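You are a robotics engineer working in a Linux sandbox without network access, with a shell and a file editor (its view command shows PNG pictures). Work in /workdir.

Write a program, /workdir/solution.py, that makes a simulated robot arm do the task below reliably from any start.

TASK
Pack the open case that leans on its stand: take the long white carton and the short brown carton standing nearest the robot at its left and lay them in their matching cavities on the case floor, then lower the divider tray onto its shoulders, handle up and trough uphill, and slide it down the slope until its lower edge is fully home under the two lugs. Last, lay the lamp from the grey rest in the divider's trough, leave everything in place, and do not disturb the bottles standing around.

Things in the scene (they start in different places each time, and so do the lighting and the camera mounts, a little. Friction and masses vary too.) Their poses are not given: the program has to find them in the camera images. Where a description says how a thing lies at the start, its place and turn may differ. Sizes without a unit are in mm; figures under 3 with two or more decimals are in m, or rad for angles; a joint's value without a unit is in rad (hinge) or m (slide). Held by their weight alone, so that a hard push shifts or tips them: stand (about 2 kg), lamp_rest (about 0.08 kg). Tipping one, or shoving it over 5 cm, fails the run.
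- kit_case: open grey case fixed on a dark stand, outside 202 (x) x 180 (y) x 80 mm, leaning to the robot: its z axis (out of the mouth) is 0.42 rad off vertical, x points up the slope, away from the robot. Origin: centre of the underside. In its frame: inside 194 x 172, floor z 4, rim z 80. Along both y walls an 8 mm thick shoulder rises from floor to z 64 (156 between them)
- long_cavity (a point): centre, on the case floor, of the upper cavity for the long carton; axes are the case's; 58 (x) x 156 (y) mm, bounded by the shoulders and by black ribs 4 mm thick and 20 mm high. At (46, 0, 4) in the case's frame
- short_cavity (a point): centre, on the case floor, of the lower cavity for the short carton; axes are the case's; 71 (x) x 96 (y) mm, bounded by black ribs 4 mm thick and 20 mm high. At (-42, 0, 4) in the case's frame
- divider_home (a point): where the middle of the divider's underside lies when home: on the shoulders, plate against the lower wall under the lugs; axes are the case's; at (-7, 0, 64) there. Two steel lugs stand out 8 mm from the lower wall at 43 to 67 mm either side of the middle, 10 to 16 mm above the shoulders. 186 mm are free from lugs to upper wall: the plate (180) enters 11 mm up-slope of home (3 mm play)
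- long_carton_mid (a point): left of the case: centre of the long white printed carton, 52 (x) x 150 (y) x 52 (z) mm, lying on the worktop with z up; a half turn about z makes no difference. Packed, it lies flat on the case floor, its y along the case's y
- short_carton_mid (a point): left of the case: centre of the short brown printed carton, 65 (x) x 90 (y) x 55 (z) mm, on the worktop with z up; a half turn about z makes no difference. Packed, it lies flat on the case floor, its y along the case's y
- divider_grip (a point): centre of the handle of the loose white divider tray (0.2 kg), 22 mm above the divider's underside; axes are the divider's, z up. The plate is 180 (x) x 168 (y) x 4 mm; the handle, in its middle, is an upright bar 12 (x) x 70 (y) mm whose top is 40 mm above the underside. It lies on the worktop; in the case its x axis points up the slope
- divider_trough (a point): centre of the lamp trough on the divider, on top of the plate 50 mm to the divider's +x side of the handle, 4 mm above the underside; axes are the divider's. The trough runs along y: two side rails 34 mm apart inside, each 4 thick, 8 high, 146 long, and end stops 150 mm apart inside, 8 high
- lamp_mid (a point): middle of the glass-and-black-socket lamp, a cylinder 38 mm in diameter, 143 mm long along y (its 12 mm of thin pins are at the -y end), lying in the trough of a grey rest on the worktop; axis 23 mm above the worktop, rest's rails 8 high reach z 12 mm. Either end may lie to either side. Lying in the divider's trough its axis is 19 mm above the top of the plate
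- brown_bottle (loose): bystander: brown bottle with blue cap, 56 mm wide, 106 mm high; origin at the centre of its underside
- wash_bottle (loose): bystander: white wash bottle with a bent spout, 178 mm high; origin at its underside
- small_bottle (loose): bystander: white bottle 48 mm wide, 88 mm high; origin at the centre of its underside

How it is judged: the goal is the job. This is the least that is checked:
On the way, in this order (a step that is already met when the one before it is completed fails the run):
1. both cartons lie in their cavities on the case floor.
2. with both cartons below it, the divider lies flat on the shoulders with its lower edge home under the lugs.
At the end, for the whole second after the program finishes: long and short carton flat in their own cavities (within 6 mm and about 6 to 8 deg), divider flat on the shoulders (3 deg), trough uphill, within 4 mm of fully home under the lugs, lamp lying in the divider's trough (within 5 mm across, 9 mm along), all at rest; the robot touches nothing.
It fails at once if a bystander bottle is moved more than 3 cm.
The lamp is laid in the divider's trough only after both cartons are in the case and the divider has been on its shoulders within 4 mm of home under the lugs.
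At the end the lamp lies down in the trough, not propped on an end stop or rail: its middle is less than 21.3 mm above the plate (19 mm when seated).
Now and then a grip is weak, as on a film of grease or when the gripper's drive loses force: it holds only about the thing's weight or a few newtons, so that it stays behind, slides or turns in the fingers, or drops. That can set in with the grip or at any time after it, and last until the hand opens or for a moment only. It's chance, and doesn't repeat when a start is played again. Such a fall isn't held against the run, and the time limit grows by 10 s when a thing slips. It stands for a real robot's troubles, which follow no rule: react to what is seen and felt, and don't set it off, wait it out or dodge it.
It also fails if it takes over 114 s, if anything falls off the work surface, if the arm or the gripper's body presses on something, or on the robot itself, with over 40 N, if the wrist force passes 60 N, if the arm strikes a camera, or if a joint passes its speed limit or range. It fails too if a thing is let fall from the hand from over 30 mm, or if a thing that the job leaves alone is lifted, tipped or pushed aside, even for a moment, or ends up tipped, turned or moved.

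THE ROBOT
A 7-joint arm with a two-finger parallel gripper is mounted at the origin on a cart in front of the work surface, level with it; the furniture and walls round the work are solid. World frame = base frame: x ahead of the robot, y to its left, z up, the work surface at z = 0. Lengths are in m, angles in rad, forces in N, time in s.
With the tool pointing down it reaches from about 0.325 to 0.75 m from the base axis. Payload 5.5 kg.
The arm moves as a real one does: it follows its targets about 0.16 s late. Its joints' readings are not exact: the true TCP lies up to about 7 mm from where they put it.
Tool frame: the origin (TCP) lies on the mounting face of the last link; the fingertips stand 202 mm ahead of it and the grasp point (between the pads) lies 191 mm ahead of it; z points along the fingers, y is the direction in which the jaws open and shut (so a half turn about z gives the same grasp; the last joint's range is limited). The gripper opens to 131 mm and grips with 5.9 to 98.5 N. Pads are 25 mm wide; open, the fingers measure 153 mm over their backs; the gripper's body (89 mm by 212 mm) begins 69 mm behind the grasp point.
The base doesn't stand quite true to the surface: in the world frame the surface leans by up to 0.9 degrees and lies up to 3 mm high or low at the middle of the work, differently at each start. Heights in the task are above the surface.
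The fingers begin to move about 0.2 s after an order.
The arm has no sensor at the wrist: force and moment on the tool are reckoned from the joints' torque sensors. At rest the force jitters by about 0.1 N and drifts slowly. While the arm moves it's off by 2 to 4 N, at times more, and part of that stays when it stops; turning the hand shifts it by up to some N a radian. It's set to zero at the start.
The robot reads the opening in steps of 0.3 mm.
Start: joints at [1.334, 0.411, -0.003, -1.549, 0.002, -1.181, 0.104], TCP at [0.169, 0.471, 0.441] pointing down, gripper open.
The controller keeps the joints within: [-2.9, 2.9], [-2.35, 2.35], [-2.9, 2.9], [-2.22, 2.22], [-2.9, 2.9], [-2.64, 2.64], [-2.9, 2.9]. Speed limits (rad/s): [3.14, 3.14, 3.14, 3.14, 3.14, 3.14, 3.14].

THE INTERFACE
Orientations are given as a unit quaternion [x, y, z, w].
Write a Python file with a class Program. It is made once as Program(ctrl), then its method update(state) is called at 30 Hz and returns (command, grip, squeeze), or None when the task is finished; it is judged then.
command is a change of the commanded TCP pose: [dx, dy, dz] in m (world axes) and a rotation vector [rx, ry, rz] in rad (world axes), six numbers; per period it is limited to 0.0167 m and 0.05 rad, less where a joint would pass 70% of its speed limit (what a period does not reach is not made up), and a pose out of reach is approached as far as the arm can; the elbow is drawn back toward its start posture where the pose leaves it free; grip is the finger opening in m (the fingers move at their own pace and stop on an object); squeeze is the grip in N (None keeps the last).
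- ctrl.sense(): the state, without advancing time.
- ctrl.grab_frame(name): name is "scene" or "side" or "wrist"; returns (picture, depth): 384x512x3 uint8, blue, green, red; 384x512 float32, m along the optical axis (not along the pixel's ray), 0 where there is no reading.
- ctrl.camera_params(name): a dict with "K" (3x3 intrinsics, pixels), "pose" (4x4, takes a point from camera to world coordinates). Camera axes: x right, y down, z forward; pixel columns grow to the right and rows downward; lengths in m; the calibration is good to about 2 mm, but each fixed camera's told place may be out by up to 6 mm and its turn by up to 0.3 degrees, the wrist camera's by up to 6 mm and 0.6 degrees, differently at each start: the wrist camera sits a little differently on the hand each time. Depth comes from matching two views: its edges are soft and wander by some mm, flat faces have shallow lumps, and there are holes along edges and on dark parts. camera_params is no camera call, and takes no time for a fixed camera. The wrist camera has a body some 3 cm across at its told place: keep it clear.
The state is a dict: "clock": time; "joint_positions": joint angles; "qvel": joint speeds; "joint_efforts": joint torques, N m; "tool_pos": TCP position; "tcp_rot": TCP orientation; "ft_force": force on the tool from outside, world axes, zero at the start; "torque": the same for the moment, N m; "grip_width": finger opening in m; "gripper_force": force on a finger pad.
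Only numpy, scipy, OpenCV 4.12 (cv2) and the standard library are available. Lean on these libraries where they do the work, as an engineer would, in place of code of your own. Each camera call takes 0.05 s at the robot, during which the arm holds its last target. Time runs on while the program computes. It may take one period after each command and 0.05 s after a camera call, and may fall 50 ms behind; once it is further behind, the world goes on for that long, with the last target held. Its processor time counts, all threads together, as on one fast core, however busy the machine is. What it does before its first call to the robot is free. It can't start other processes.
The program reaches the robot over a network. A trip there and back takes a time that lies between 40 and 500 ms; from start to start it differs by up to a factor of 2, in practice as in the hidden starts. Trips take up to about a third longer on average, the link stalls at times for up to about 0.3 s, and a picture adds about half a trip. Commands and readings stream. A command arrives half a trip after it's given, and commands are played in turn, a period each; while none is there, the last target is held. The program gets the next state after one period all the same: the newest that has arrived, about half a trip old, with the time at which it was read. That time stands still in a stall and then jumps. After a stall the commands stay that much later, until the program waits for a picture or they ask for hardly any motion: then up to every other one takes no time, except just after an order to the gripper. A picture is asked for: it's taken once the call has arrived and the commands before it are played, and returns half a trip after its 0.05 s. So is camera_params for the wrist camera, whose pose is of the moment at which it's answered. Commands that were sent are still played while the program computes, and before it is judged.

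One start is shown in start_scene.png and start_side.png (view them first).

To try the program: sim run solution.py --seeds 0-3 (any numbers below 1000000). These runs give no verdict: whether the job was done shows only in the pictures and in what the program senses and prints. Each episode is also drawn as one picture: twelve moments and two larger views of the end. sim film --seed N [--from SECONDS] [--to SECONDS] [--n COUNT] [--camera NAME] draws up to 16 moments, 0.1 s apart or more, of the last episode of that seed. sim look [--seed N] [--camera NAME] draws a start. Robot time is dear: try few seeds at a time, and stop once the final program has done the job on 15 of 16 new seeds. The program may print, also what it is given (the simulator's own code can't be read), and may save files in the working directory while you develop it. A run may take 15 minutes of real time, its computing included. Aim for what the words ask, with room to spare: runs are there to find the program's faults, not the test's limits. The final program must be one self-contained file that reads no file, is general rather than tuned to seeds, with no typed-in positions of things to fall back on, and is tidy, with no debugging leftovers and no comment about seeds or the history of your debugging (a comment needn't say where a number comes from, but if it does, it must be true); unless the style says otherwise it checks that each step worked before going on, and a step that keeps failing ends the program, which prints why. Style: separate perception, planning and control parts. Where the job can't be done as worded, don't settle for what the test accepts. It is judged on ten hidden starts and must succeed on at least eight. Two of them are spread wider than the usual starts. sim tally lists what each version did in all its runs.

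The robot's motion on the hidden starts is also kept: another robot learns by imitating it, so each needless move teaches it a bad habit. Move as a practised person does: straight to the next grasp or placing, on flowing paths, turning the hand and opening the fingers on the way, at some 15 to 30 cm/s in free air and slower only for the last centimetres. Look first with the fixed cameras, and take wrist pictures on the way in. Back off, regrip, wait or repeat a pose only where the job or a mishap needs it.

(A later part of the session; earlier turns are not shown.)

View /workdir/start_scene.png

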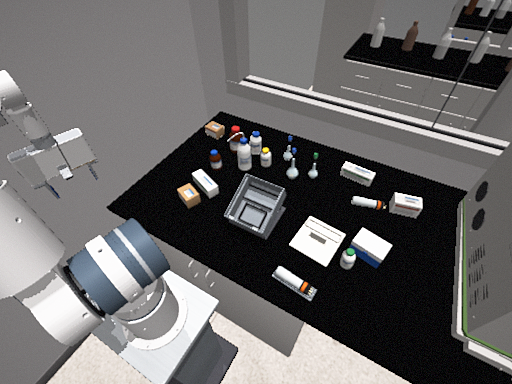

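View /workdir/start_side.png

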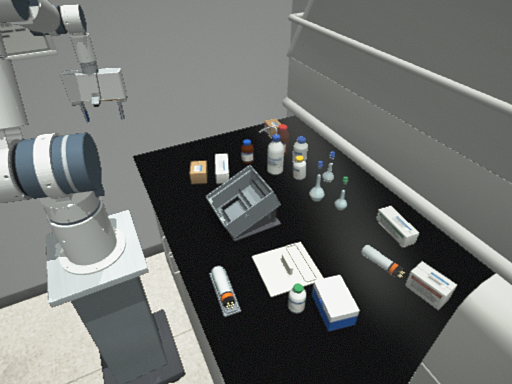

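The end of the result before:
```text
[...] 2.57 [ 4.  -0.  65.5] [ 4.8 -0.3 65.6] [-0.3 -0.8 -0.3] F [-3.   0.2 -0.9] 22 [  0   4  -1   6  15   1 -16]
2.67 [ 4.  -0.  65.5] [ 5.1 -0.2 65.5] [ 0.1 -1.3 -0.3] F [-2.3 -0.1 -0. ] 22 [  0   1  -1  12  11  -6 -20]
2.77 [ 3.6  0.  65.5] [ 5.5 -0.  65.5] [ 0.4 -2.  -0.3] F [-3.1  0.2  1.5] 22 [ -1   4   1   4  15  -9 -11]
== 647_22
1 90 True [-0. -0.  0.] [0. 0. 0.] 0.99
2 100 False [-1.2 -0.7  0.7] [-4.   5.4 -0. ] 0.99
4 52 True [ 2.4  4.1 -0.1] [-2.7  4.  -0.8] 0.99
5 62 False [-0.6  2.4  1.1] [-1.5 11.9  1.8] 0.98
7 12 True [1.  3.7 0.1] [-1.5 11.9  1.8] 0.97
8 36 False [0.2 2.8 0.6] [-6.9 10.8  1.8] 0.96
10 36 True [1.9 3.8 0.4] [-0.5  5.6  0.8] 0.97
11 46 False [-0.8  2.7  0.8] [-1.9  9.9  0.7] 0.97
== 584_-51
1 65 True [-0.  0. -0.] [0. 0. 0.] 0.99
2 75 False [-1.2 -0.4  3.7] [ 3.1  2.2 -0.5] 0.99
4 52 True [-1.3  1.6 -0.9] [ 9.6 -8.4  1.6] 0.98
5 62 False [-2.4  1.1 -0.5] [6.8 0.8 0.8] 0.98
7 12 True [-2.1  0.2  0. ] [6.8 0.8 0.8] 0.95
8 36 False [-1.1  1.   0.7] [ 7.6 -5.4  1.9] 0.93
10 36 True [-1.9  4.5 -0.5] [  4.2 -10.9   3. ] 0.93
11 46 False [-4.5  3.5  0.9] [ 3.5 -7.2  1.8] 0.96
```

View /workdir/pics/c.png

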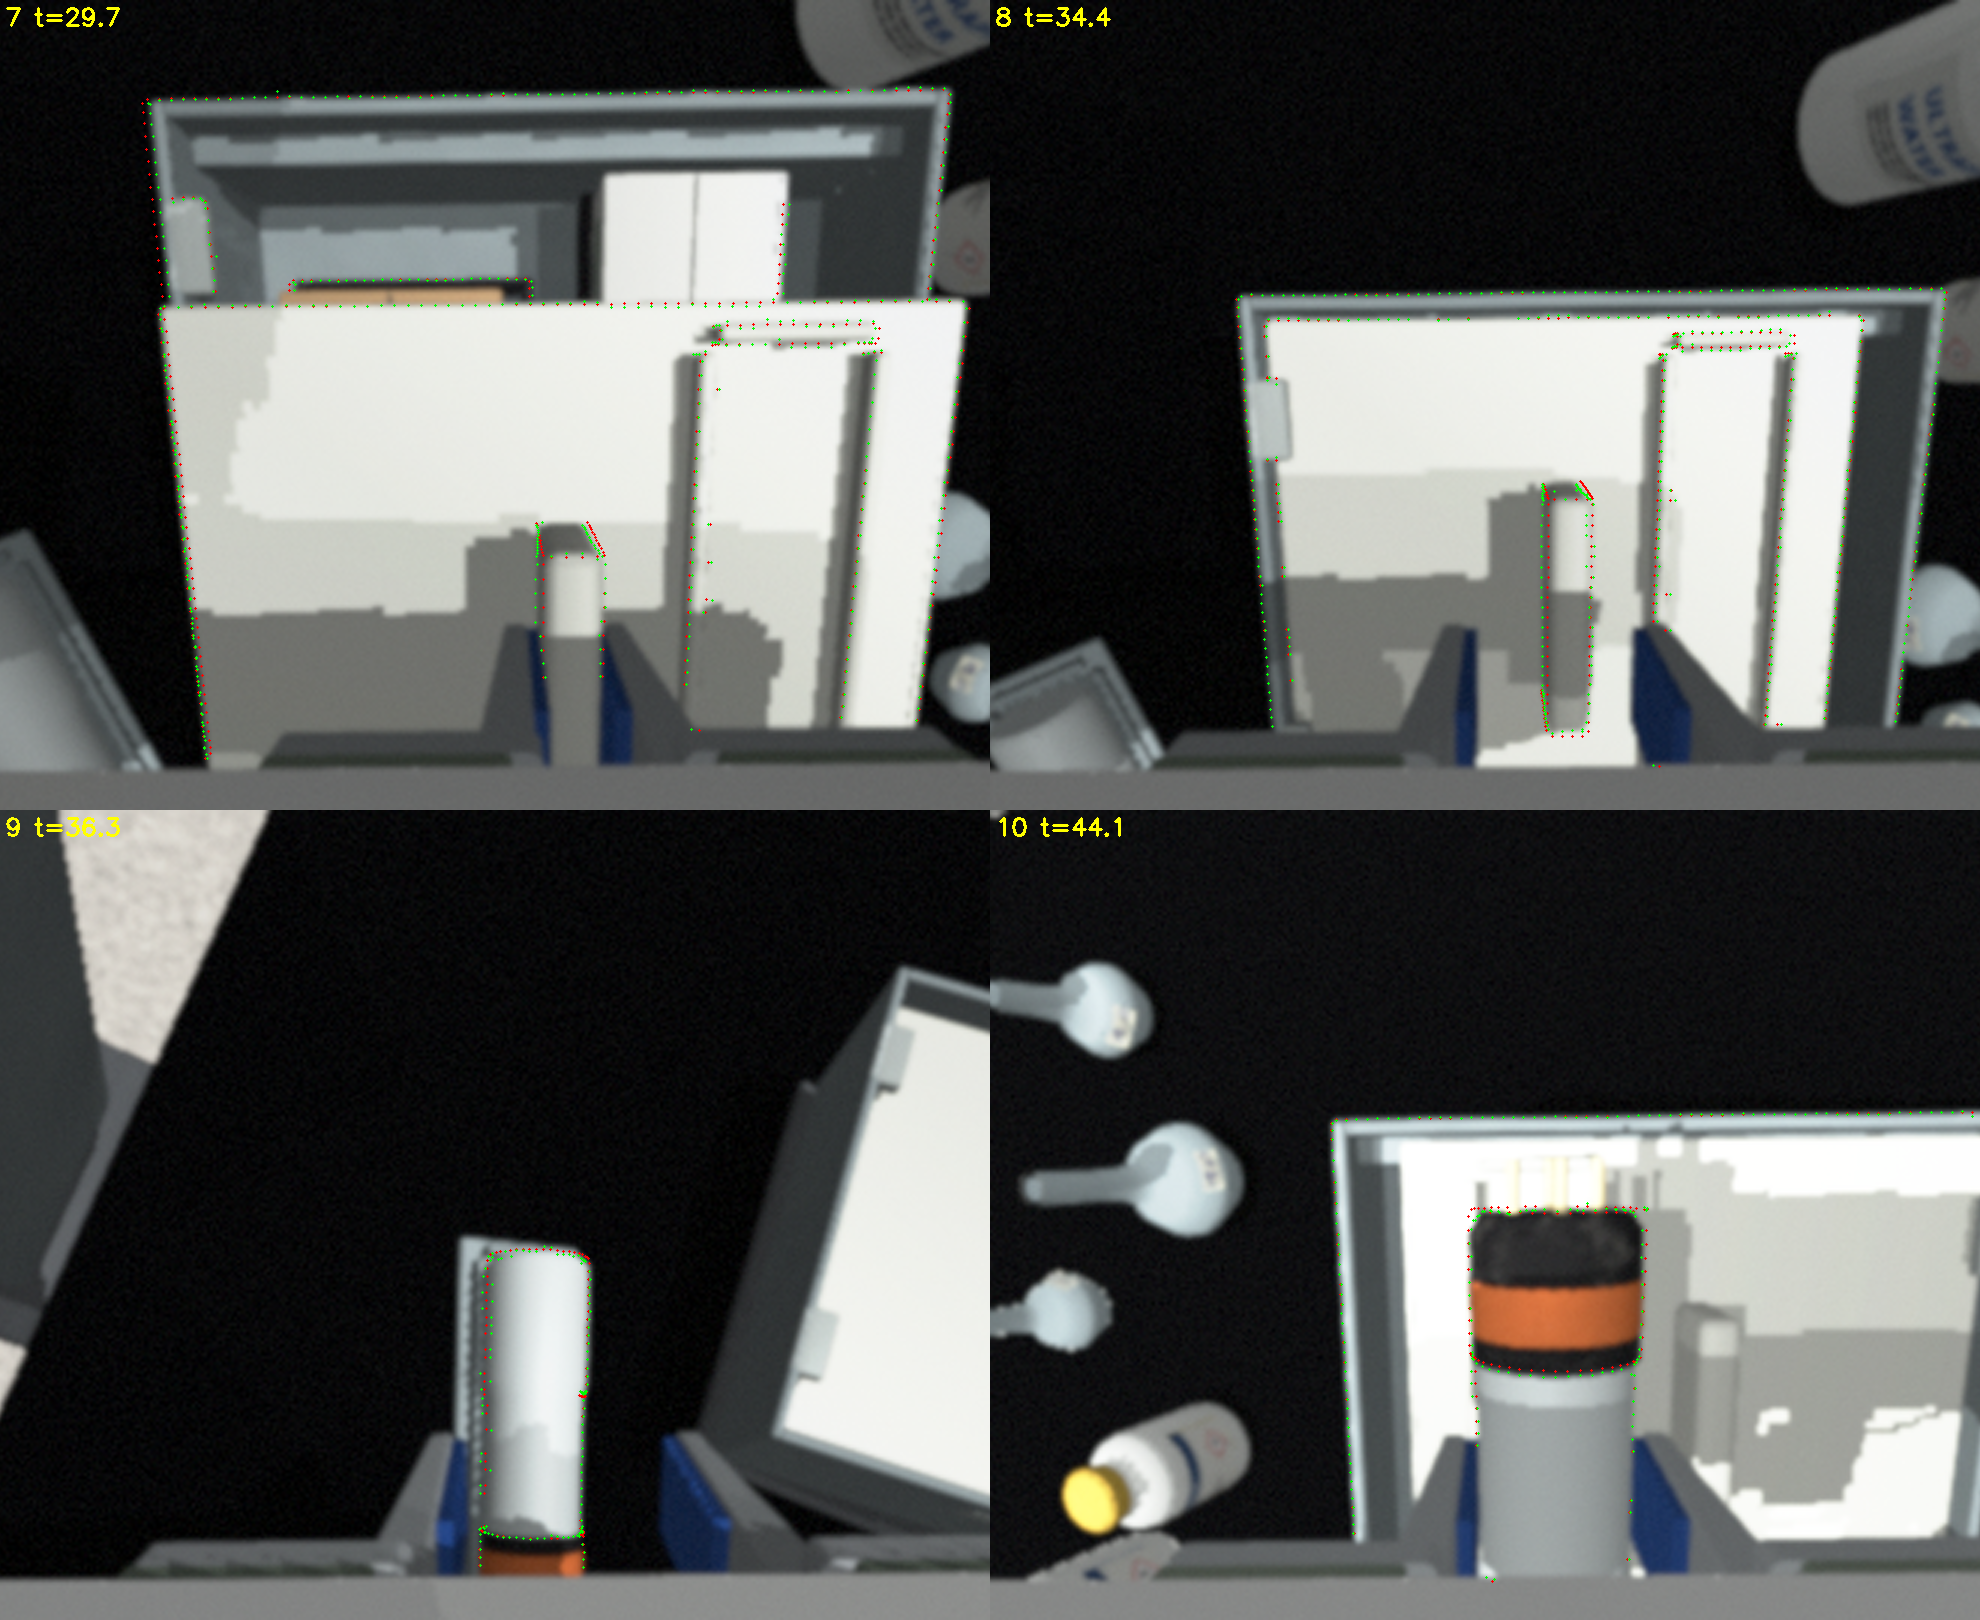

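```bash
cd /workdir && cat > dev/prof_base.py <<'E'
exec(open('/workdir/solution.py').read())
np.set_printoptions(precision=1,suppress=True,linewidth=200)
class Program:
    def __init__(s,c): s.arm=Arm(c);s.g=s.run();s.log=[]
    def update(s,st):
        s.arm.state=st;s.log.append(s.arm.hand);c=next(s.g,None)
        return None if c is None else (c,.012,16)
    def run(s):
        a=s.arm;g=TRAY.grasps[0] if TRAY.grasps[0].hand[0,1]>0 else [g for g in TRAY.grasps if g.cost==0][1];E=[]
        first=True
        for x,y,yaw in [(.6,y,yaw) for y in (.06,0,-.06) for yaw in (-.16,-.05,.05,.16)]+[(.55,y,yaw) for y in (-.04,.04) for yaw in (-.1,0,.1)]:
            C=shift(x+.03,y,.125)@turn(yaw*Z)@turn(-CASE_LEAN*Y);up=C[:3,2]
            goal=min((C@TRAY.let_go@turn(k*np.pi*Z)@g.hand for k in (0,1)),key=lambda h:abs(wrist_turn(h)+1.5))
            aim=aiming_pose(TRAY,goal,up)
            yield from a.follow([(raised(aim,[0,-.05,.01]),.27),(aim,.27)],blend=.4)
            yield from a.pause(.9)
            n=len(s.log)
            for leg in PROFILE:
                if isinstance(leg,float): yield from a.pause(leg)
                else: yield from a.follow([(raised(goal,h*MM*up),v) for h,v in leg])
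            yield from a.pause(.25)
            L=np.array([(inv(C)@H@inv(inv(TRAY.let_go)@inv(C)@goal))[:3,3] for H in s.log[n:]])*1000
            m=np.array([[np.interp(-z,-np.minimum.accumulate(L[:,2]),L[:,k]) for k in (0,1)] for z in (81.5,80,78.5)])-[4,0]
            E.append(m[np.abs(m).argmax(0),[0,1]])
        E=np.array(E);print('x',E[:,0]);print('y',E[:,1]);print('rms',np.sqrt((E**2).mean(0))*10,'max',np.abs(E).max(0))
E
mk(){ echo "PROFILE=$2
exec(open('/workdir/dev/prof_base.py').read())" > dev/$1.py; }
mk pA "[[(40,.13),(30,.066),(0,.022)]]"
mk pB "[[(40,.13),(23,.07),(12,.010),(0,.03)]]"
mk pC "[[(40,.13),(18.5,.06)],.5,[(0,.03)]]"
for p in pA pB pC; do sim run dev/$p.py --seeds 105 > data/$p.txt 2>&1 & done; wait; cat data/p[ABC].txt | grep -v drawn
```

```text
seed 105: ran (81.38 s)
  peaks (forces smoothed over 0.04 s; joint_speed as a share of its limit): {'wrist_N': 3.02, 'joint_speed': 0.41}
  printed:
    x [2.7 0.8 0.8 0.5 2.6 0.7 0.7 0.5 0.6 0.5 0.6 0.5 0.6 0.5 0.5 2.6 0.6 0.6]
    y [-0.7 -0.5 -0.2 -0.7 -0.2 -1.6  0.4 -0.7 -0.8 -1.3 -0.6 -0.8 -1.3 -1.4 -0.8 -0.3 -1.9 -0.4]
    rms [12.1  9.5] max [2.7 1.9]
1 run
seed 105: ran (84.99 s)
  peaks (forces smoothed over 0.04 s; joint_speed as a share of its limit): {'wrist_N': 3.03, 'joint_speed': 0.41}
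  printed:
    x [ 1.5  0.5  0.3 -0.7  1.3  0.4 -0.5 -0.5  0.5  0.3 -0.4 -0.4  0.5  0.4  0.3  1.9  0.3 -0.4]
    y [-0.4 -0.5 -0.5 -1.  -0.2 -0.4 -1.  -0.5 -0.4  0.2 -0.5 -0.4 -0.7  0.4 -0.3 -0.2 -0.5 -0.5]
    rms [7.6 5.4] max [1.9 1. ]
1 run
seed 105: ran (85.59 s)
  peaks (forces smoothed over 0.04 s; joint_speed as a share of its limit): {'wrist_N': 3.01, 'joint_speed': 0.41}
  printed:
    x [ 0.8  0.5 -0.5 -1.1  1.5 -0.4 -1.  -1.1  1.3 -0.4 -0.9 -1.   1.  -0.5 -1.   0.9 -0.8 -1. ]
    y [-0.2 -1.  -1.6 -0.7 -0.2  0.4 -1.5 -0.4 -0.2  0.4 -0.4 -0.2 -0.2  0.3 -0.2 -0.2  0.5 -1. ]
    rms [9.3 6.9] max [1.5 1.6]
1 run
```

```bash
cd /workdir && cat > dev/edit6.py <<'E'
from ed import sub
sub('parts/1_model.py',
("""    approach: float         # height over that from which it is aimed
    narrows: float          # height over it from which there is little play
    creep: float            # speed from there on
""","""    approach: float         # height over that from which it is aimed
    descent: tuple          # legs of the way in: height reached (mm) and speed, slow where tight
"""),
("approach=95 * MM, narrows=36 * MM, creep=0.04, tolerance","approach=95 * MM, descent=((36, 0.12), (0, 0.04)), tolerance"),
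("approach=95 * MM, narrows=85 * MM, creep=0.045, tolerance","approach=95 * MM, descent=((0, 0.045),), tolerance"),
("approach=48 * MM, narrows=30 * MM, creep=0.022, tolerance","approach=48 * MM, descent=((23, 0.07), (12, 0.01), (0, 0.03)),\n            tolerance"),
("approach=55 * MM, narrows=22 * MM, creep=0.04, tolerance","approach=55 * MM, descent=((22, 0.12), (0, 0.04)), tolerance"),
("of the fingers, the body and its bracket.","of fingers, body, bracket and camera."),
("[(-65, -20, -110), (-45, 20, -78)]])","[(-65, -20, -110), (-45, 20, -78)],\n                          [(45, -25, -200), (88, 25, -160)]])"),
)
sub('parts/2_perc.py',
("(0, 14), (0, 15)):","(0, 14), (0, -15)):"),
("""        pose, score = self.fit(name, self.poses[name], view, points, turns)
        if score < CONFIRMED:
            return False
""","""        pose, score = self.fit(name, self.poses[name], view, points, turns)
        if score < CERTAIN and name != "case":      # an end out of sight does not draw the fit
            slid = [self.fit(name, pose @ shift(y=side * 15 * MM), view, points) for side in SIDES]
            pose, score = max([(pose, score)] + slid, key=lambda fit: fit[1])
        if score < CONFIRMED:
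            return False
"""),
("            if most > 0.96:","            if most >= CERTAIN:"),
("WIDE = np.array(","CERTAIN = 0.96                  # agreement at which no other pose is tried\nWIDE = np.array("),
)
sub('parts/3_plan.py',
("""    limits = JOINT_LIMITS - [0, 0, 1.9, 0.01, 1.3, 0, 0.15]
""","""    # A tilted hand sets the elbow swivelling, which uses up some of the last joint's range.
    tilt = np.arccos(np.clip(-hand[2, 2], -1, 1))
    limits = JOINT_LIMITS - [0, 0, 1.9, 0.01, 1.3, 0, 0.15 + min(1.2 * tilt, 0.5)]
"""),
("np.array([5, 5, 14, 14])","np.array([5, 5, 14, 14, 14])"),
("""        return self.pose @ self.grasp.hand
""","""        return self.pose @ self.grasp.hand

    @property
    def hover(self):
        \"\"\"The hand pose that looks squarely down on the item.\"\"\"
        return frame(self.hand[:3, 3] + HOVER * self.up, self.hand[:3, 1], -self.up)
"""),
("""    creep = 0.018 if abs(joints[3]) > JOINT_LIMITS[3] - 0.04 else item.creep
    return [(raised(goal, (item.approach - 8 * MM) * up), 0.13),
            (raised(goal, item.narrows * up), 3 * creep), (goal, creep)]
""","""    pace = 0.45 if abs(joints[3]) > JOINT_LIMITS[3] - 0.04 else 1.0
    legs = [(raised(goal, height * MM * up), max(pace * speed, 0.01))
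            for height, speed in item.descent]
    return [(raised(goal, (item.approach - 8 * MM) * up), 0.13)] + legs
"""),
("def way_in(item, goal, case, joints):","def way_in(item, goal, up, joints):"),
("    up = case[:3, 2]\n    # With","    # With"),
)
sub('parts/4_ctrl.py',
("self.travel(raised(pick.hand, HOVER * pick.up), pick.opening)","self.travel(pick.hover, pick.opening)"),
("""        arm, case = self.arm, self.scene.poses["case"]
        way = way_in(item, goal, case, arm.state["joint_positions"])
        blocked = arm.force_guard(case[:3, 2], 6.0)""","""        arm, up = self.arm, self.scene.poses["case"][:3, 2]
        way = way_in(item, goal, up, arm.state["joint_positions"])
        blocked = arm.force_guard(up, 6.0)"""),
("goal[:3, 3]) @ case[:3, 2] < 3.5","goal[:3, 3]) @ up < 3.5"),
)
E
PYTHONPATH=dev python3 dev/edit6.py && cat parts/[1-4]*.py > solution.py && awk 'length>100{print FILENAME": "FNR": "length}' solution.py
cat > dev/t20.py <<'E'
# replay with both plans per pick
import pickle,sys,time
exec(open('solution.py').read())
np.set_printoptions(precision=2,suppress=True,linewidth=200)
IT={i.name:i for i in ITEMS}
def d(k,it): 
    g=placing_pose(it,k.grasp,sc,k.hand)
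    return f'c{k.grasp.cost:.2f} at{k.grasp.hand[:3,3]*1000} z{k.hand[:3,2]} o{k.opening*1000:.0f} q7 {wrist_turn(k.hand):.2f}>{wrist_turn(g):.2f} r{int(reachable(k.hand))}{int(reachable(g))}'
for tag in sys.argv[1:]:
    R=pickle.load(open(f'data/run_{tag}.pkl','rb'));print('==',tag)
    sc=Scene([View(*f) for f in R['fixed'][:2]]);prev=kinematics(START_POSTURE)[0]
    if tag==sys.argv[1]: print('cam',(inv(R['views'][0][4])@R['views'][0][3])[:3,3])
    for j,(im,dp,K,P,H,st) in enumerate(R['views']):
        F=[f for f in R['fits'] if f[0]==j];n=F[0][1];pick=st['gripper_force']<3 and n!='case'
        if pick: k1=choose_pick(IT[n],sc,prev,.02)
        v=View(im,dp,K,P,nearest=.11);v.keep(~on_hand(apply(inv(H),v.points),st['grip_width']));sc.take_in(v)
        if pick:
            sc.measure(n,v);k2=choose_pick(IT[n],sc,k1.hover,.008)
            print(n[:5],f'{agreement(SHAPES[n],sc.poses[n],v):.2f}',(inv(F[0][3])@sc.poses[n])[:3,3]*1000//1,'|',d(k1,IT[n]),'|',d(k2,IT[n]));sc.forget(n)
        else:
            if st['gripper_force']>3:
                t=time.time();G=sc.measure_held(IT[n],H,Grasp(inv(F[0][2])@H,0,0),v);t=time.time()-t
                if t>.12: print('   slow held',n,t)
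            for f in F:
                if f[1]=='case' or st['gripper_force']<3: sc.poses[f[1]]=f[3]
        prev=H
E
python3 dev/t20.py 647_22 584_-51 498_100 511_10 613_-40 553_28; python3 dev/t5.py | grep -v "cost 0.0 .*True True True" | grep -v case
```

```text
== 647_22
cam [ 0.07 -0.01 -0.17]
short 0.98 [0. 0. 0.] | c0.60 at[ 0.  0. 11.] z[-0.01 -0.3  -0.96] o89 q7 -1.18>-1.36 r11 | c0.50 at[ 0.  0. 11.] z[-0.    0.01 -1.  ] o114 q7 0.38>0.21 r11
long  1.00 [  0. -16.   0.] | c0.00 at[ 0.  0. 11.] z[ 0.  0. -1.] o76 q7 2.35>1.76 r11 | c0.00 at[ 0.  0. 11.] z[-0.01  0.02 -1.  ] o76 q7 2.39>1.76 r11
divid 1.00 [-1.  0. -1.] | c0.00 at[ 0.  0. 23.] z[ 0.  0. -1.] o36 q7 1.10>1.78 r11 | c0.00 at[ 0.  0. 23.] z[-0.    0.01 -1.  ] o36 q7 1.11>1.78 r11
   slow held divider 0.12174201011657715
lamp 1.00 [-1.  0.  0.] | c0.00 at[0. 0. 3.] z[ 0.  0. -1.] o60 q7 1.03>1.77 r11 | c0.00 at[0. 0. 3.] z[ 0.    0.02 -1.  ] o60 q7 1.07>1.77 r11
== 584_-51
short 0.97 [ 0. -1.  0.] | c0.00 at[ 0.  0. 11.] z[ 0.  0. -1.] o89 q7 -0.77>-1.68 r11 | c0.00 at[ 0.  0. 11.] z[-0.02 -0.02 -1.  ] o89 q7 -0.80>-1.68 r11
long  0.97 [0. 0. 0.] | c0.00 at[ 0.  0. 11.] z[ 0.  0. -1.] o76 q7 -1.21>-1.64 r11 | c0.00 at[ 0.  0. 11.] z[-0.    0.01 -1.  ] o76 q7 -1.23>-1.64 r11
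divid 1.00 [-1.  0. -1.] | c0.00 at[ 0.  0. 23.] z[ 0.  0. -1.] o36 q7 -2.03>-1.65 r11 | c0.00 at[ 0.  0. 23.] z[ 0.01  0.   -1.  ] o36 q7 -2.02>-1.65 r11
lamp 0.99 [-1. -1.  0.] | c0.17 at[0. 0. 8.] z[ 0.36  0.15 -0.92] o60 q7 0.79>1.50 r11 | c0.17 at[0. 0. 8.] z[ 0.36  0.14 -0.92] o60 q7 0.87>1.50 r11
== 498_100
short 0.99 [-1.  0. -1.] | c0.00 at[ 0.  0. 11.] z[ 0.  0. -1.] o89 q7 -1.06>-1.15 r11 | c0.00 at[ 0.  0. 11.] z[ 0.02  0.   -1.  ] o89 q7 -1.14>-1.15 r11
long  0.99 [-1.  0. -1.] | c0.00 at[ 0.  0. 11.] z[ 0.  0. -1.] o76 q7 -0.94>-1.20 r11 | c0.00 at[ 0.  0. 11.] z[ 0.02  0.   -1.  ] o76 q7 -0.94>-1.20 r11
divid 1.00 [ 0.  0. -1.] | c0.00 at[ 0.  0. 23.] z[ 0.  0. -1.] o36 q7 -2.03>-1.16 r11 | c0.00 at[ 0.  0. 23.] z[ 0.02 -0.   -1.  ] o36 q7 -2.03>-1.16 r11
   slow held divider 0.14380288124084473
lamp 1.00 [-1.  0. -1.] | c0.00 at[0. 0. 3.] z[ 0.  0. -1.] o60 q7 -2.47>-1.19 r11 | c0.00 at[0. 0. 3.] z[ 0. -0. -1.] o60 q7 -2.42>-1.19 r11
== 511_10
short 0.98 [ 0.  0. -1.] | c0.00 at[ 0.  0. 11.] z[ 0.  0. -1.] o89 q7 -0.70>-1.43 r11 | c0.00 at[ 0.  0. 11.] z[ 0.01  0.02 -1.  ] o89 q7 -0.67>-1.43 r11
   slow held short carton 0.12839818000793457
== 613_-40
short 0.99 [ 0. -1.  0.] | c0.38 at[  0. -15.  11.] z[ 0.  0. -1.] o89 q7 -1.15>-1.78 r11 | c0.00 at[ 0.  0. 11.] z[ 0. -0. -1.] o89 q7 -1.12>-1.81 r11
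long  0.99 [0. 0. 0.] | c0.00 at[ 0.  0. 11.] z[ 0.  0. -1.] o76 q7 -1.11>-1.77 r11 | c0.00 at[ 0.  0. 11.] z[ 0. -0. -1.] o76 q7 -1.11>-1.77 r11
divid 1.00 [0. 0. 0.] | c0.00 at[ 0.  0. 23.] z[ 0.  0. -1.] o36 q7 -2.09>-1.79 r11 | c0.00 at[ 0.  0. 23.] z[ 0.02 -0.01 -1.  ] o36 q7 -2.08>-1.79 r11
   slow held divider 0.14068603515625
lamp 1.00 [0. 0. 0.] | c0.00 at[0. 0. 3.] z[ 0.  0. -1.] o60 q7 -2.17>-1.77 r11 | c0.00 at[0. 0. 3.] z[ 0.    0.01 -1.  ] o60 q7 -2.13>-1.77 r11
== 553_28
short 1.00 [ 0.  0. -1.] | c0.00 at[ 0.  0. 11.] z[ 0.  0. -1.] o89 q7 -0.77>-1.42 r11 | c0.00 at[ 0.  0. 11.] z[-0.01  0.01 -1.  ] o89 q7 -0.78>-1.42 r11
long  0.99 [-1.  0.  0.] | c0.00 at[ 0.  0. 11.] z[ 0.  0. -1.] o76 q7 -0.99>-1.43 r11 | c0.00 at[ 0.  0. 11.] z[-0.    0.01 -1.  ] o76 q7 -0.95>-1.43 r11
divid 1.00 [ 0.  0. -1.] | c0.00 at[ 0.  0. 23.] z[ 0.  0. -1.] o36 q7 -2.00>-1.41 r11 | c0.00 at[ 0.  0. 23.] z[ 0.    0.01 -1.  ] o36 q7 -1.99>-1.41 r11
   slow held divider 0.13388466835021973
lamp 1.00 [-1. -1.  0.] | c0.00 at[0. 0. 3.] z[ 0.  0. -1.] o60 q7 -2.21>-1.42 r11 | c0.00 at[0. 0. 3.] z[-0.    0.02 -1.  ] o60 q7 -2.19>-1.42 r11
    short [0.61 0.3 ] r 0.68 yaw 2.71 cost 0.33 [ 0.  0. -1.] 89 q7 -0.69 -1.68 True True True
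    long  [0.66 0.22] r 0.69 yaw 0.05 cost 0.38 [ 0.  0. -1.] 76 q7 -1.28 -1.42 True True True
```

```bash
cd /workdir && md5sum solution.py; sim run solution.py --seeds 200-203 | grep -v drawn
```

```text
a2dcb0cf8cf8fc7c485260a78f2472e8  solution.py
seed 200: ran (44.97 s, 1.38 s of it while the program computed)
  peaks (forces smoothed over 0.04 s; joint_speed as a share of its limit): {'wrist_N': 22.42, 'joint_speed': 0.28}
  printed:
    short carton: in place, off by -2.2, 2.1, -0.2 mm and 0.010 rad
    long carton: in place, off by -2.7, 1.6, 0.4 mm and 0.006 rad
    divider: in place, off by 0.0, 1.5, -0.2 mm and 0.005 rad
    lamp: in place, off by -1.9, 2.3, -0.3 mm and 0.007 rad
    The case is packed.
seed 201: ran (53.42 s, 1.5 s of it while the program computed)
  peaks (forces smoothed over 0.04 s; joint_speed as a share of its limit): {'wrist_N': 36.03, 'joint_speed': 0.37}
  printed:
    short carton: in place, off by -1.9, 2.6, -0.1 mm and 0.012 rad
    long carton: in place, off by -2.6, 2.3, 1.0 mm and 0.007 rad
    divider: it met something on the way in
    divider: in place, off by -0.0, 1.4, 0.7 mm and 0.004 rad
    lamp: in place, off by -2.1, 1.4, -0.4 mm and 0.007 rad
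    The case is packed.
seed 202: ran (45.49 s, 1.35 s of it while the program computed)
  peaks (forces smoothed over 0.04 s; joint_speed as a share of its limit): {'wrist_N': 15.38, 'joint_speed': 0.35}
  printed:
    short carton: in place, off by -2.2, 1.2, -0.3 mm and 0.006 rad
    long carton: in place, off by -2.6, 1.2, 0.5 mm and 0.007 rad
    divider: in place, off by 0.0, 0.6, 0.1 mm and 0.005 rad
    lamp: in place, off by -2.0, 2.3, -0.3 mm and 0.005 rad
    The case is packed.
seed 203: ran (52.02 s, 1.57 s of it while the program computed)
  peaks (forces smoothed over 0.04 s; joint_speed as a share of its limit): {'wrist_N': 18.81, 'joint_speed': 0.43}
  printed:
    short carton: in place, off by -2.4, 1.1, -0.3 mm and 0.010 rad
    long carton: it slipped out of the fingers
    long carton: carrying on from where it lies
    long carton: in place, off by -2.7, 2.3, 0.7 mm and 0.004 rad
    divider: in place, off by -0.9, 1.4, 1.0 mm and 0.008 rad
    lamp: in place, off by -2.3, 2.1, -0.6 mm and 0.008 rad
    The case is packed.
4 run
```

```bash
cd /workdir && sim film --seed 201 --from 32 --to 38 --n 16 --camera wrist
```

```text
picture: /workdir/pics/part_2_201.png
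```

View /workdir/pics/part_2_201.png

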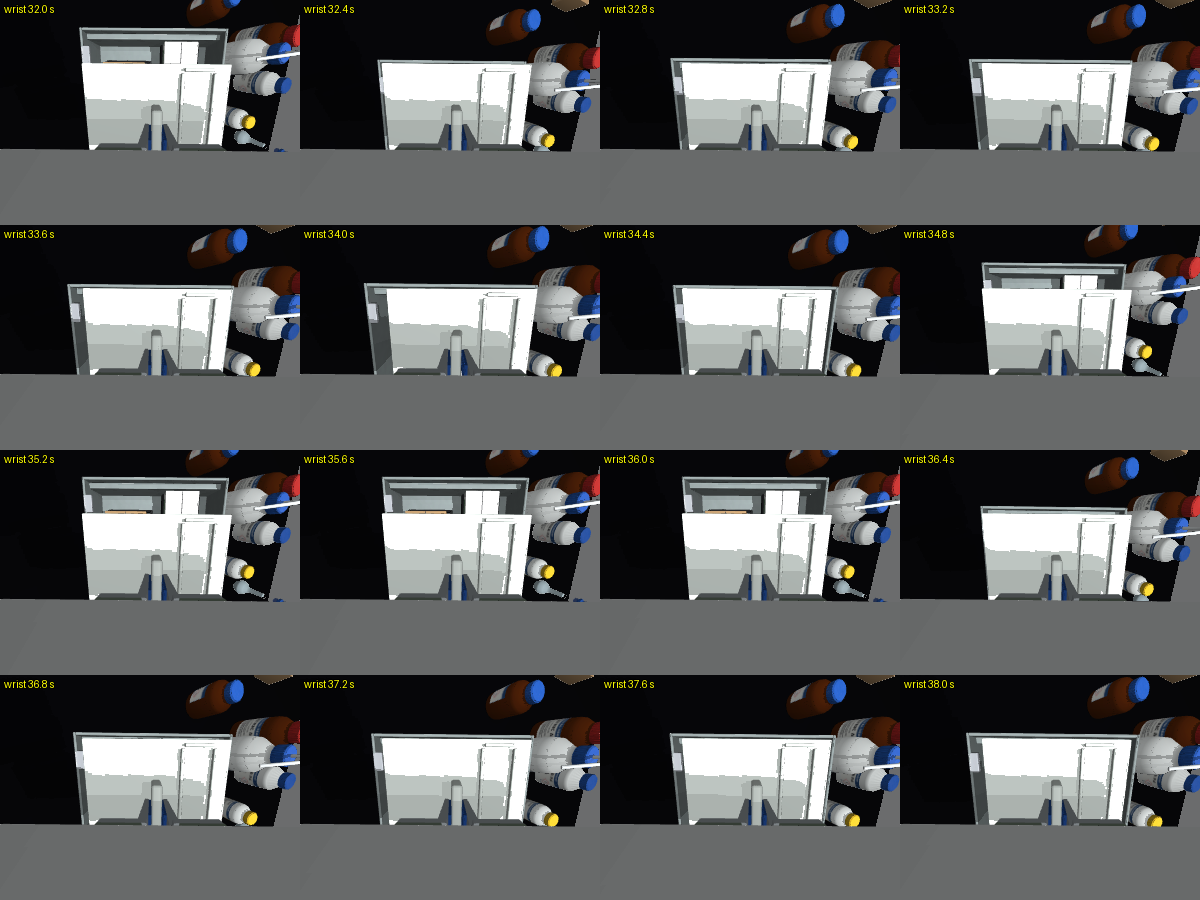

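```bash
cd /workdir && sim run dev/wrap.py --seeds 201 > data/l0.txt; cut -c1-165 data/l0.txt | sed -n '1,3p;20,50p'; T=$(grep saved data/l0.txt | awk '{print $2}'); python3 dev/entry.py $T | cut -c1-100; python3 dev/t11.py $T; python3 dev/show.py $T 7,8
```

View /workdir/pics/a.png

```text
seed 201: ran (57.62 s, 1.73 s of it while the program computed)
  peaks (forces smoothed over 0.04 s; joint_speed as a share of its limit): {'wrist_N': 36.64, 'joint_speed': 0.37}
  printed:
    long carton: carrying on from where it lies
          grasp long carton cost 0.00 at [ 0.  0. 11.] z [ 0.  0. -1.] open 76 0.03s
       t=19.23 look [0.6 0.4 0.6] w 76.1 q [0.81, 0.62, -0.02, -1.54, 0.0, -0.97, -0.7]
          fit long carton score 1.00 moved [-1.  -0.9  0.2] [-1.4 -2.2  5.1]
          grasp long carton cost 0.00 at [ 0.  0. 11.] z [ 0.  0. -1.] open 76 0.03s
       t=23.85 look [-0.1 -0.4 -0.3] w 51.9 q [0.49, 0.46, -0.19, -1.81, -0.08, -0.46, -1.2]
          fit long carton score 0.99 moved [-0.1  3.  -0.3] [ 3.8  3.1 -2.7]
          fit case score 0.98 moved [ 4.5  3.5 -1.8] [ 10.1 -15.9   2.9]
       t=28.31 look [ 0.7  0.3 -0.6] w 61.9 q [0.55, 0.45, -0.25, -1.79, 0.0, -0.48, -1.27]
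          fit case score 0.99 moved [-4.8 -2.1  0. ] [-3.3 11.5 -1.3]
          fit long carton score 0.99 moved [ 2.6 -1.4 -0.8] [ 5.7  2.3 -1. ]
    long carton: in place, off by -2.6, 1.4, 1.2 mm and 0.006 rad
          grasp divider cost 0.00 at [ 0.  0. 23.] z [ 0.  0. -1.] open 36 0.02s
       t=30.83 look [1.1 0.8 1.1] w 36.1 q [-0.29, 0.79, 0.03, -1.26, -0.03, -1.1, -1.68]
          fit divider score 1.00 moved [ 2.1 -2.6 -1.8] [ 13.1 -17.1  -8.7]
          grasp divider cost 0.00 at [ 0.  0. 23.] z [ 0.  0. -1.] open 36 0.02s
       t=35.48 look [ 0.1 -0.1 -0. ] w 11.9 q [0.43, 0.42, -0.2, -1.96, 0.0, -0.35, -1.34]
          fit divider score 0.98 moved [ 0.3 -1.5 -0.1] [ 1.2 -2.2 -0.8]
          fit case score 0.99 moved [5.1 0.9 0.5] [ 0. -0.  0.]
    divider: it met something on the way in
       t=39.56 look [0.2 0.5 0.2] w 11.9 q [0.47, 0.44, -0.24, -1.92, 0.06, -0.38, -1.39]
          fit divider score 0.97 moved [ 0.1 -0.2  0.1] [-5.4 -2.8 -1. ]
          fit case score 0.97 moved [ 3.7  0.4 -2.6] [1.9 0.1 4.2]
       t=44.76 look [ 0.7  0.5 -0.1] w 36.1 q [0.65, 0.45, -0.34, -1.91, 0.07, -0.4, -1.29]
          fit case score 0.97 moved [-2.4 -0.7  0.9] [-3.2 -2.  -1. ]
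          fit divider score 0.99 moved [-0.1  2.   0.8] [-1.  -2.2 -4.7]
    divider: in place, off by -0.1, 1.5, 0.8 mm and 0.005 rad
          grasp lamp cost 0.00 at [0. 0. 3.] z [ 0.  0. -1.] open 60 0.03s
       t=47.68 look [0.9 0.4 0.8] w 60.1 q [-0.46, 0.53, -0.18, -1.79, 0.13, -0.83, -2.24]
          fit lamp score 0.99 moved [ 7.6 -0.8 -4.5] [15.3  0.3 32.9]
          grasp lamp cost 0.00 at [0. 0. 3.] z [ 0.  0. -1.] open 60 0.03s
== 604_116 8
0.99 [ 4.  -0.  86.6] [  3.7  -1.3 102.7] [ 3.1 -0.2  1.8] F [ 1.7  1.1 -0.1] 0 [ 99 151 -27  65  -8
1.09 [ 4.  -0.  85.6] [ 3.2 -0.2 97. ] [0.2 1.8 1.9] F [ 1.4  0.4 -0.6] 0 [-14 149 -10  29  -2 128  
1.20 [ 4.  -0.  84.6] [ 3.8 -0.1 91.5] [-1.8  0.8  3.7] F [ 0.3  1.8 -1.2] 0 [-26 100   0  20  -1  8
1.29 [ 4.  -0.  83.6] [ 4.3 -1.7 88.9] [-3.7  0.   0.4] F [ 0.8  1.3 -1.1] 0 [-24  46   2  11  46  4
1.40 [ 4.  -0.  82.6] [ 4.8 -1.9 87.4] [-3.  -1.2 -1.3] F [ 0.6  1.8 -0.6] 0 [-14  22  -4  12  31  2
1.50 [ 4.  -0.  81.6] [ 5.2 -1.8 86.4] [-2.5 -1.9 -1.6] F [ 1.1  1.9 -0.7] 0 [ -6  26   2   9  29  2
1.60 [ 4.  -0.  80.6] [ 5.  -1.1 85.2] [-1.4 -1.6 -1.1] F [ 0.8  1.8 -0.3] 0 [ -2  29  15   9  27  1
1.70 [ 4.  -0.  79.6] [ 4.9 -0.4 84. ] [-0.6 -1.3 -0.6] F [ 1.   1.8 -0.1] 0 [ -4  27   2   8  25  1
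1.80 [ 4.  -0.  78.6] [ 4.8 -0.3 82.8] [-0.4 -1.1 -0.4] F [ 1.3  1.7 -0.7] 0 [ -4  26   0   9  23  1
1.90 [ 4.  -0.  77.3] [ 4.8 -0.1 81.8] [-0.2 -1.  -0.3] F [ 1.1  1.3 -0.5] 0 [ -4  27  -1   9  24  1
2.00 [ 4.  -0.  74.9] [ 4.7 -0.  80.7] [-0.1 -0.9 -0.2] F [1.2 1.  0.2] 0 [ -4  25   0   9  22  15 -
2.10 [ 4.  -0.  71.9] [ 4.9  0.  79.9] [ 0.1 -1.2 -0.3] F [-0.2  0.9  4.1] 0 [ -4  22   1  10  23  1
2.20 [ 4.  -0.  68.9] [ 4.9  0.1 78.9] [ 0.2 -1.2 -0.2] F [-0.4  0.6  4.5] 0 [ -5  27   0   9  23  2
2.30 [ 4.  -0.  66.5] [ 5.   0.1 77.4] [ 0.2 -1.4 -0.1] F [-0.5  0.9  5. ] 0 [-11  44   1  12  24  3
2.40 [ 4.  -0.  65.6] [ 4.9 -0.  75.1] [-0.  -1.3 -0.2] F [-0.1  0.3  5.4] 0 [-22  62  18  11  24  4
2.49 [ 4.   0.  68.7] [ 4.5  0.  72.3] [-0.  -0.6 -0.2] F [-0.6  0.7  6.3] 0 [-23  68  17  13  27  4
2.58 [ 4.  0. 83.] [ 6.1 -0.  70.4] [ 0.2 -3.3 -0.3] F [ 0.8  2.4 25.6] 0 [-25  55   0  49  13  65 -
2.70 [ 4.  0. 98.] [ 9.7  0.  68.7] [ 1.  -9.7 -0.4] F [ 3.1  1.7 35. ] 0 [-10  28  -3  27  19  34 -
2.80 [  4.   -1.7 111.3] [10.8  0.1 68.2] [  1.4 -11.5  -0.5] F [ 4.8  0.3 36.8] 0 [ -1  -1  -1   5 
2.90 [  4.  -14.5 113.5] [ 8.7  0.6 68.5] [ 1.6 -6.8 -0.4] F [5.  1.5 2.4] 0 [  60  -50   30  -64   
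3.00 [  4.  -29.5 113.5] [ 4.5  2.  77.5] [1.3 3.  2.6] F [ 0.7  0.8 -3.1] 0 [ 167 -298 -153   -6   
3.10 [  4.  -42.8 113.6] [ 5.3  2.  94.2] [ 2.7  0.  -1.5] F [-0.7  2.  -2.2] 0 [ 175 -358 -165  -41
== 604_116 9
1.02 [ 4.   0.  86.5] [  3.7  -0.6 101.7] [ 2.2 -0.1  2.3] F [ 1.8  2.1 -0.6] 0 [ 42 152   2  47   1
1.11 [ 4.  -0.  85.5] [ 4.  -1.  96.9] [-0.8 -0.2  1.4] F [ 2.1  0.3 -1.2] 0 [-17 139 -11  15   0 10
1.22 [ 4.   0.  84.5] [ 4.2 -2.  91.6] [-3.8 -0.4  1.7] F [ 1.1  0.8 -1.7] 0 [-56  87  10  11  -1  7
1.32 [ 4.  -0.  83.5] [ 4.4 -2.4 88.6] [-4.3 -0.4  0.9] F [ 0.8  0.5 -2.2] 0 [-23  37  41   9   2  3
1.42 [ 4.  -0.  82.5] [ 4.8 -1.2 87.2] [-2.2 -1.1 -0.8] F [ 1.5  0.8 -1.9] 0 [-17  19  20   6  25  2
1.52 [ 4.  -0.  81.5] [ 4.9 -0.8 86. ] [-1.2 -1.3 -0.8] F [ 1.9  0.8 -1.5] 0 [-13  22  10   4  16  2
1.60 [ 4.  -0.  80.5] [ 4.8 -0.6 85.1] [-0.8 -1.3 -0.8] F [ 1.8  0.8 -1.6] 0 [-11  23  11   5  14  2
1.72 [ 4.  -0.  79.5] [ 4.7 -0.4 83.7] [-0.5 -1.  -0.7] F [ 1.3  0.4 -1.2] 0 [ -9  24   8   4  13  1
1.82 [ 4.  -0.  78.5] [ 4.6 -0.3 82.6] [-0.3 -0.8 -0.7] F [ 1.4  0.1 -1.7] 0 [ -8  23   7   6  11  1
1.92 [ 4. -0. 77.] [ 4.6 -0.2 81.6] [-0.3 -0.8 -0.6] F [ 1.3  0.6 -1.4] 0 [ -8  22   6   4  11  17 -
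2.02 [ 4.  -0.  74.5] [ 4.6 -0.2 80.5] [-0.2 -0.7 -0.6] F [ 1.   0.9 -1.7] 0 [ -8  23   7   6  10  1
2.12 [ 4.  -0.  71.5] [ 4.6 -0.2 79.5] [-0.1 -0.7 -0.5] F [ 0.9  1.2 -1.6] 0 [ -8  22   5   5  11  1
2.22 [ 4.  -0.  68.5] [ 4.6 -0.1 78.5] [-0.1 -0.7 -0.5] F [ 1.3  1.1 -1.9] 0 [-10  27   8   5  12  2
2.32 [ 4.  -0.  66.2] [ 4.7 -0.1 77.1] [ 0.  -1.  -0.5] F [ 0.9  0.8 -1.8] 0 [-17  40  13   8  13  3
2.42 [ 4.  -0.  65.5] [ 4.7 -0.  74.5] [ 0.1 -0.9 -0.4] F [ 1.1  0.6 -1.7] 0 [-26  60  19  10  15  4
2.51 [ 4.  -0.  65.5] [ 4.5 -0.1 72. ] [-0.  -0.6 -0.4] F [ 0.6  1.  -1.6] 0 [-29  64  21  11  17  5
2.62 [ 4.  -0.  65.5] [ 4.4 -0.2 68.6] [-0.2 -0.3 -0.5] F [ 1.2  1.1 -1.7] 22 [-24  57  18  10  15  
2.72 [ 4.  -0.  65.5] [ 4.2 -0.2 66.5] [-0.3  0.  -0.5] F [ 1.2  0.9 -1.3] 22 [-14  36  10   8  14  
2.82 [ 4.  -0.  65.5] [ 4.3 -0.3 65.6] [-0.3 -0.1 -0.5] F [ 0.8  1.  -1.3] 22 [  0   8  -1   5  11  
2.92 [ 4.  -0.  65.5] [ 4.5 -0.  65.5] [ 0.1 -0.6 -0.5] F [ 0.8  1.4 -1.2] 22 [-1  1 -1  4 11  0 -9]
3.02 [ 4.  -0.  65.5] [ 4.6  0.1 65.5] [ 0.4 -0.7 -0.5] F [ 0.5  1.3 -1. ] 22 [ 1  2  1  2  8 -1 -7]
3.12 [ 3.9  0.  65.5] [ 5.1  0.3 65.5] [ 0.8 -1.5 -0.5] F [1.6 1.1 0.5] 22 [-1 -1 -2  9  7  5 -8]
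== 604_116
1 65 True [-0. -0. -0.] [0. 0. 0.] 0.98
2 75 False [-3.2 -1.9  0.7] [-2.5  5.7  1.1] 0.99
5 52 True [-0.   0.8 -1.2] [  7.6 -10.1   4. ] 0.98
6 62 False [-3.9 -1.  -1.3] [4.3 1.4 2.8] 0.99
8 12 True [ 1.2 -0.1 -0.8] [4.3 1.4 2.8] 0.99
9 12 True [ 4.9  0.1 -3.4] [6.2 1.4 7. ] 0.97
10 36 False [ 2.3 -0.3 -2.6] [ 3.1 -0.6  6. ] 0.97
12 36 True [ 4.4  1.1 -3.8] [ 5.8 -5.5  7.2] 0.94
13 46 False [ 1.6 -0.2 -3.2] [ 4.  -1.   7.6] 0.96
```

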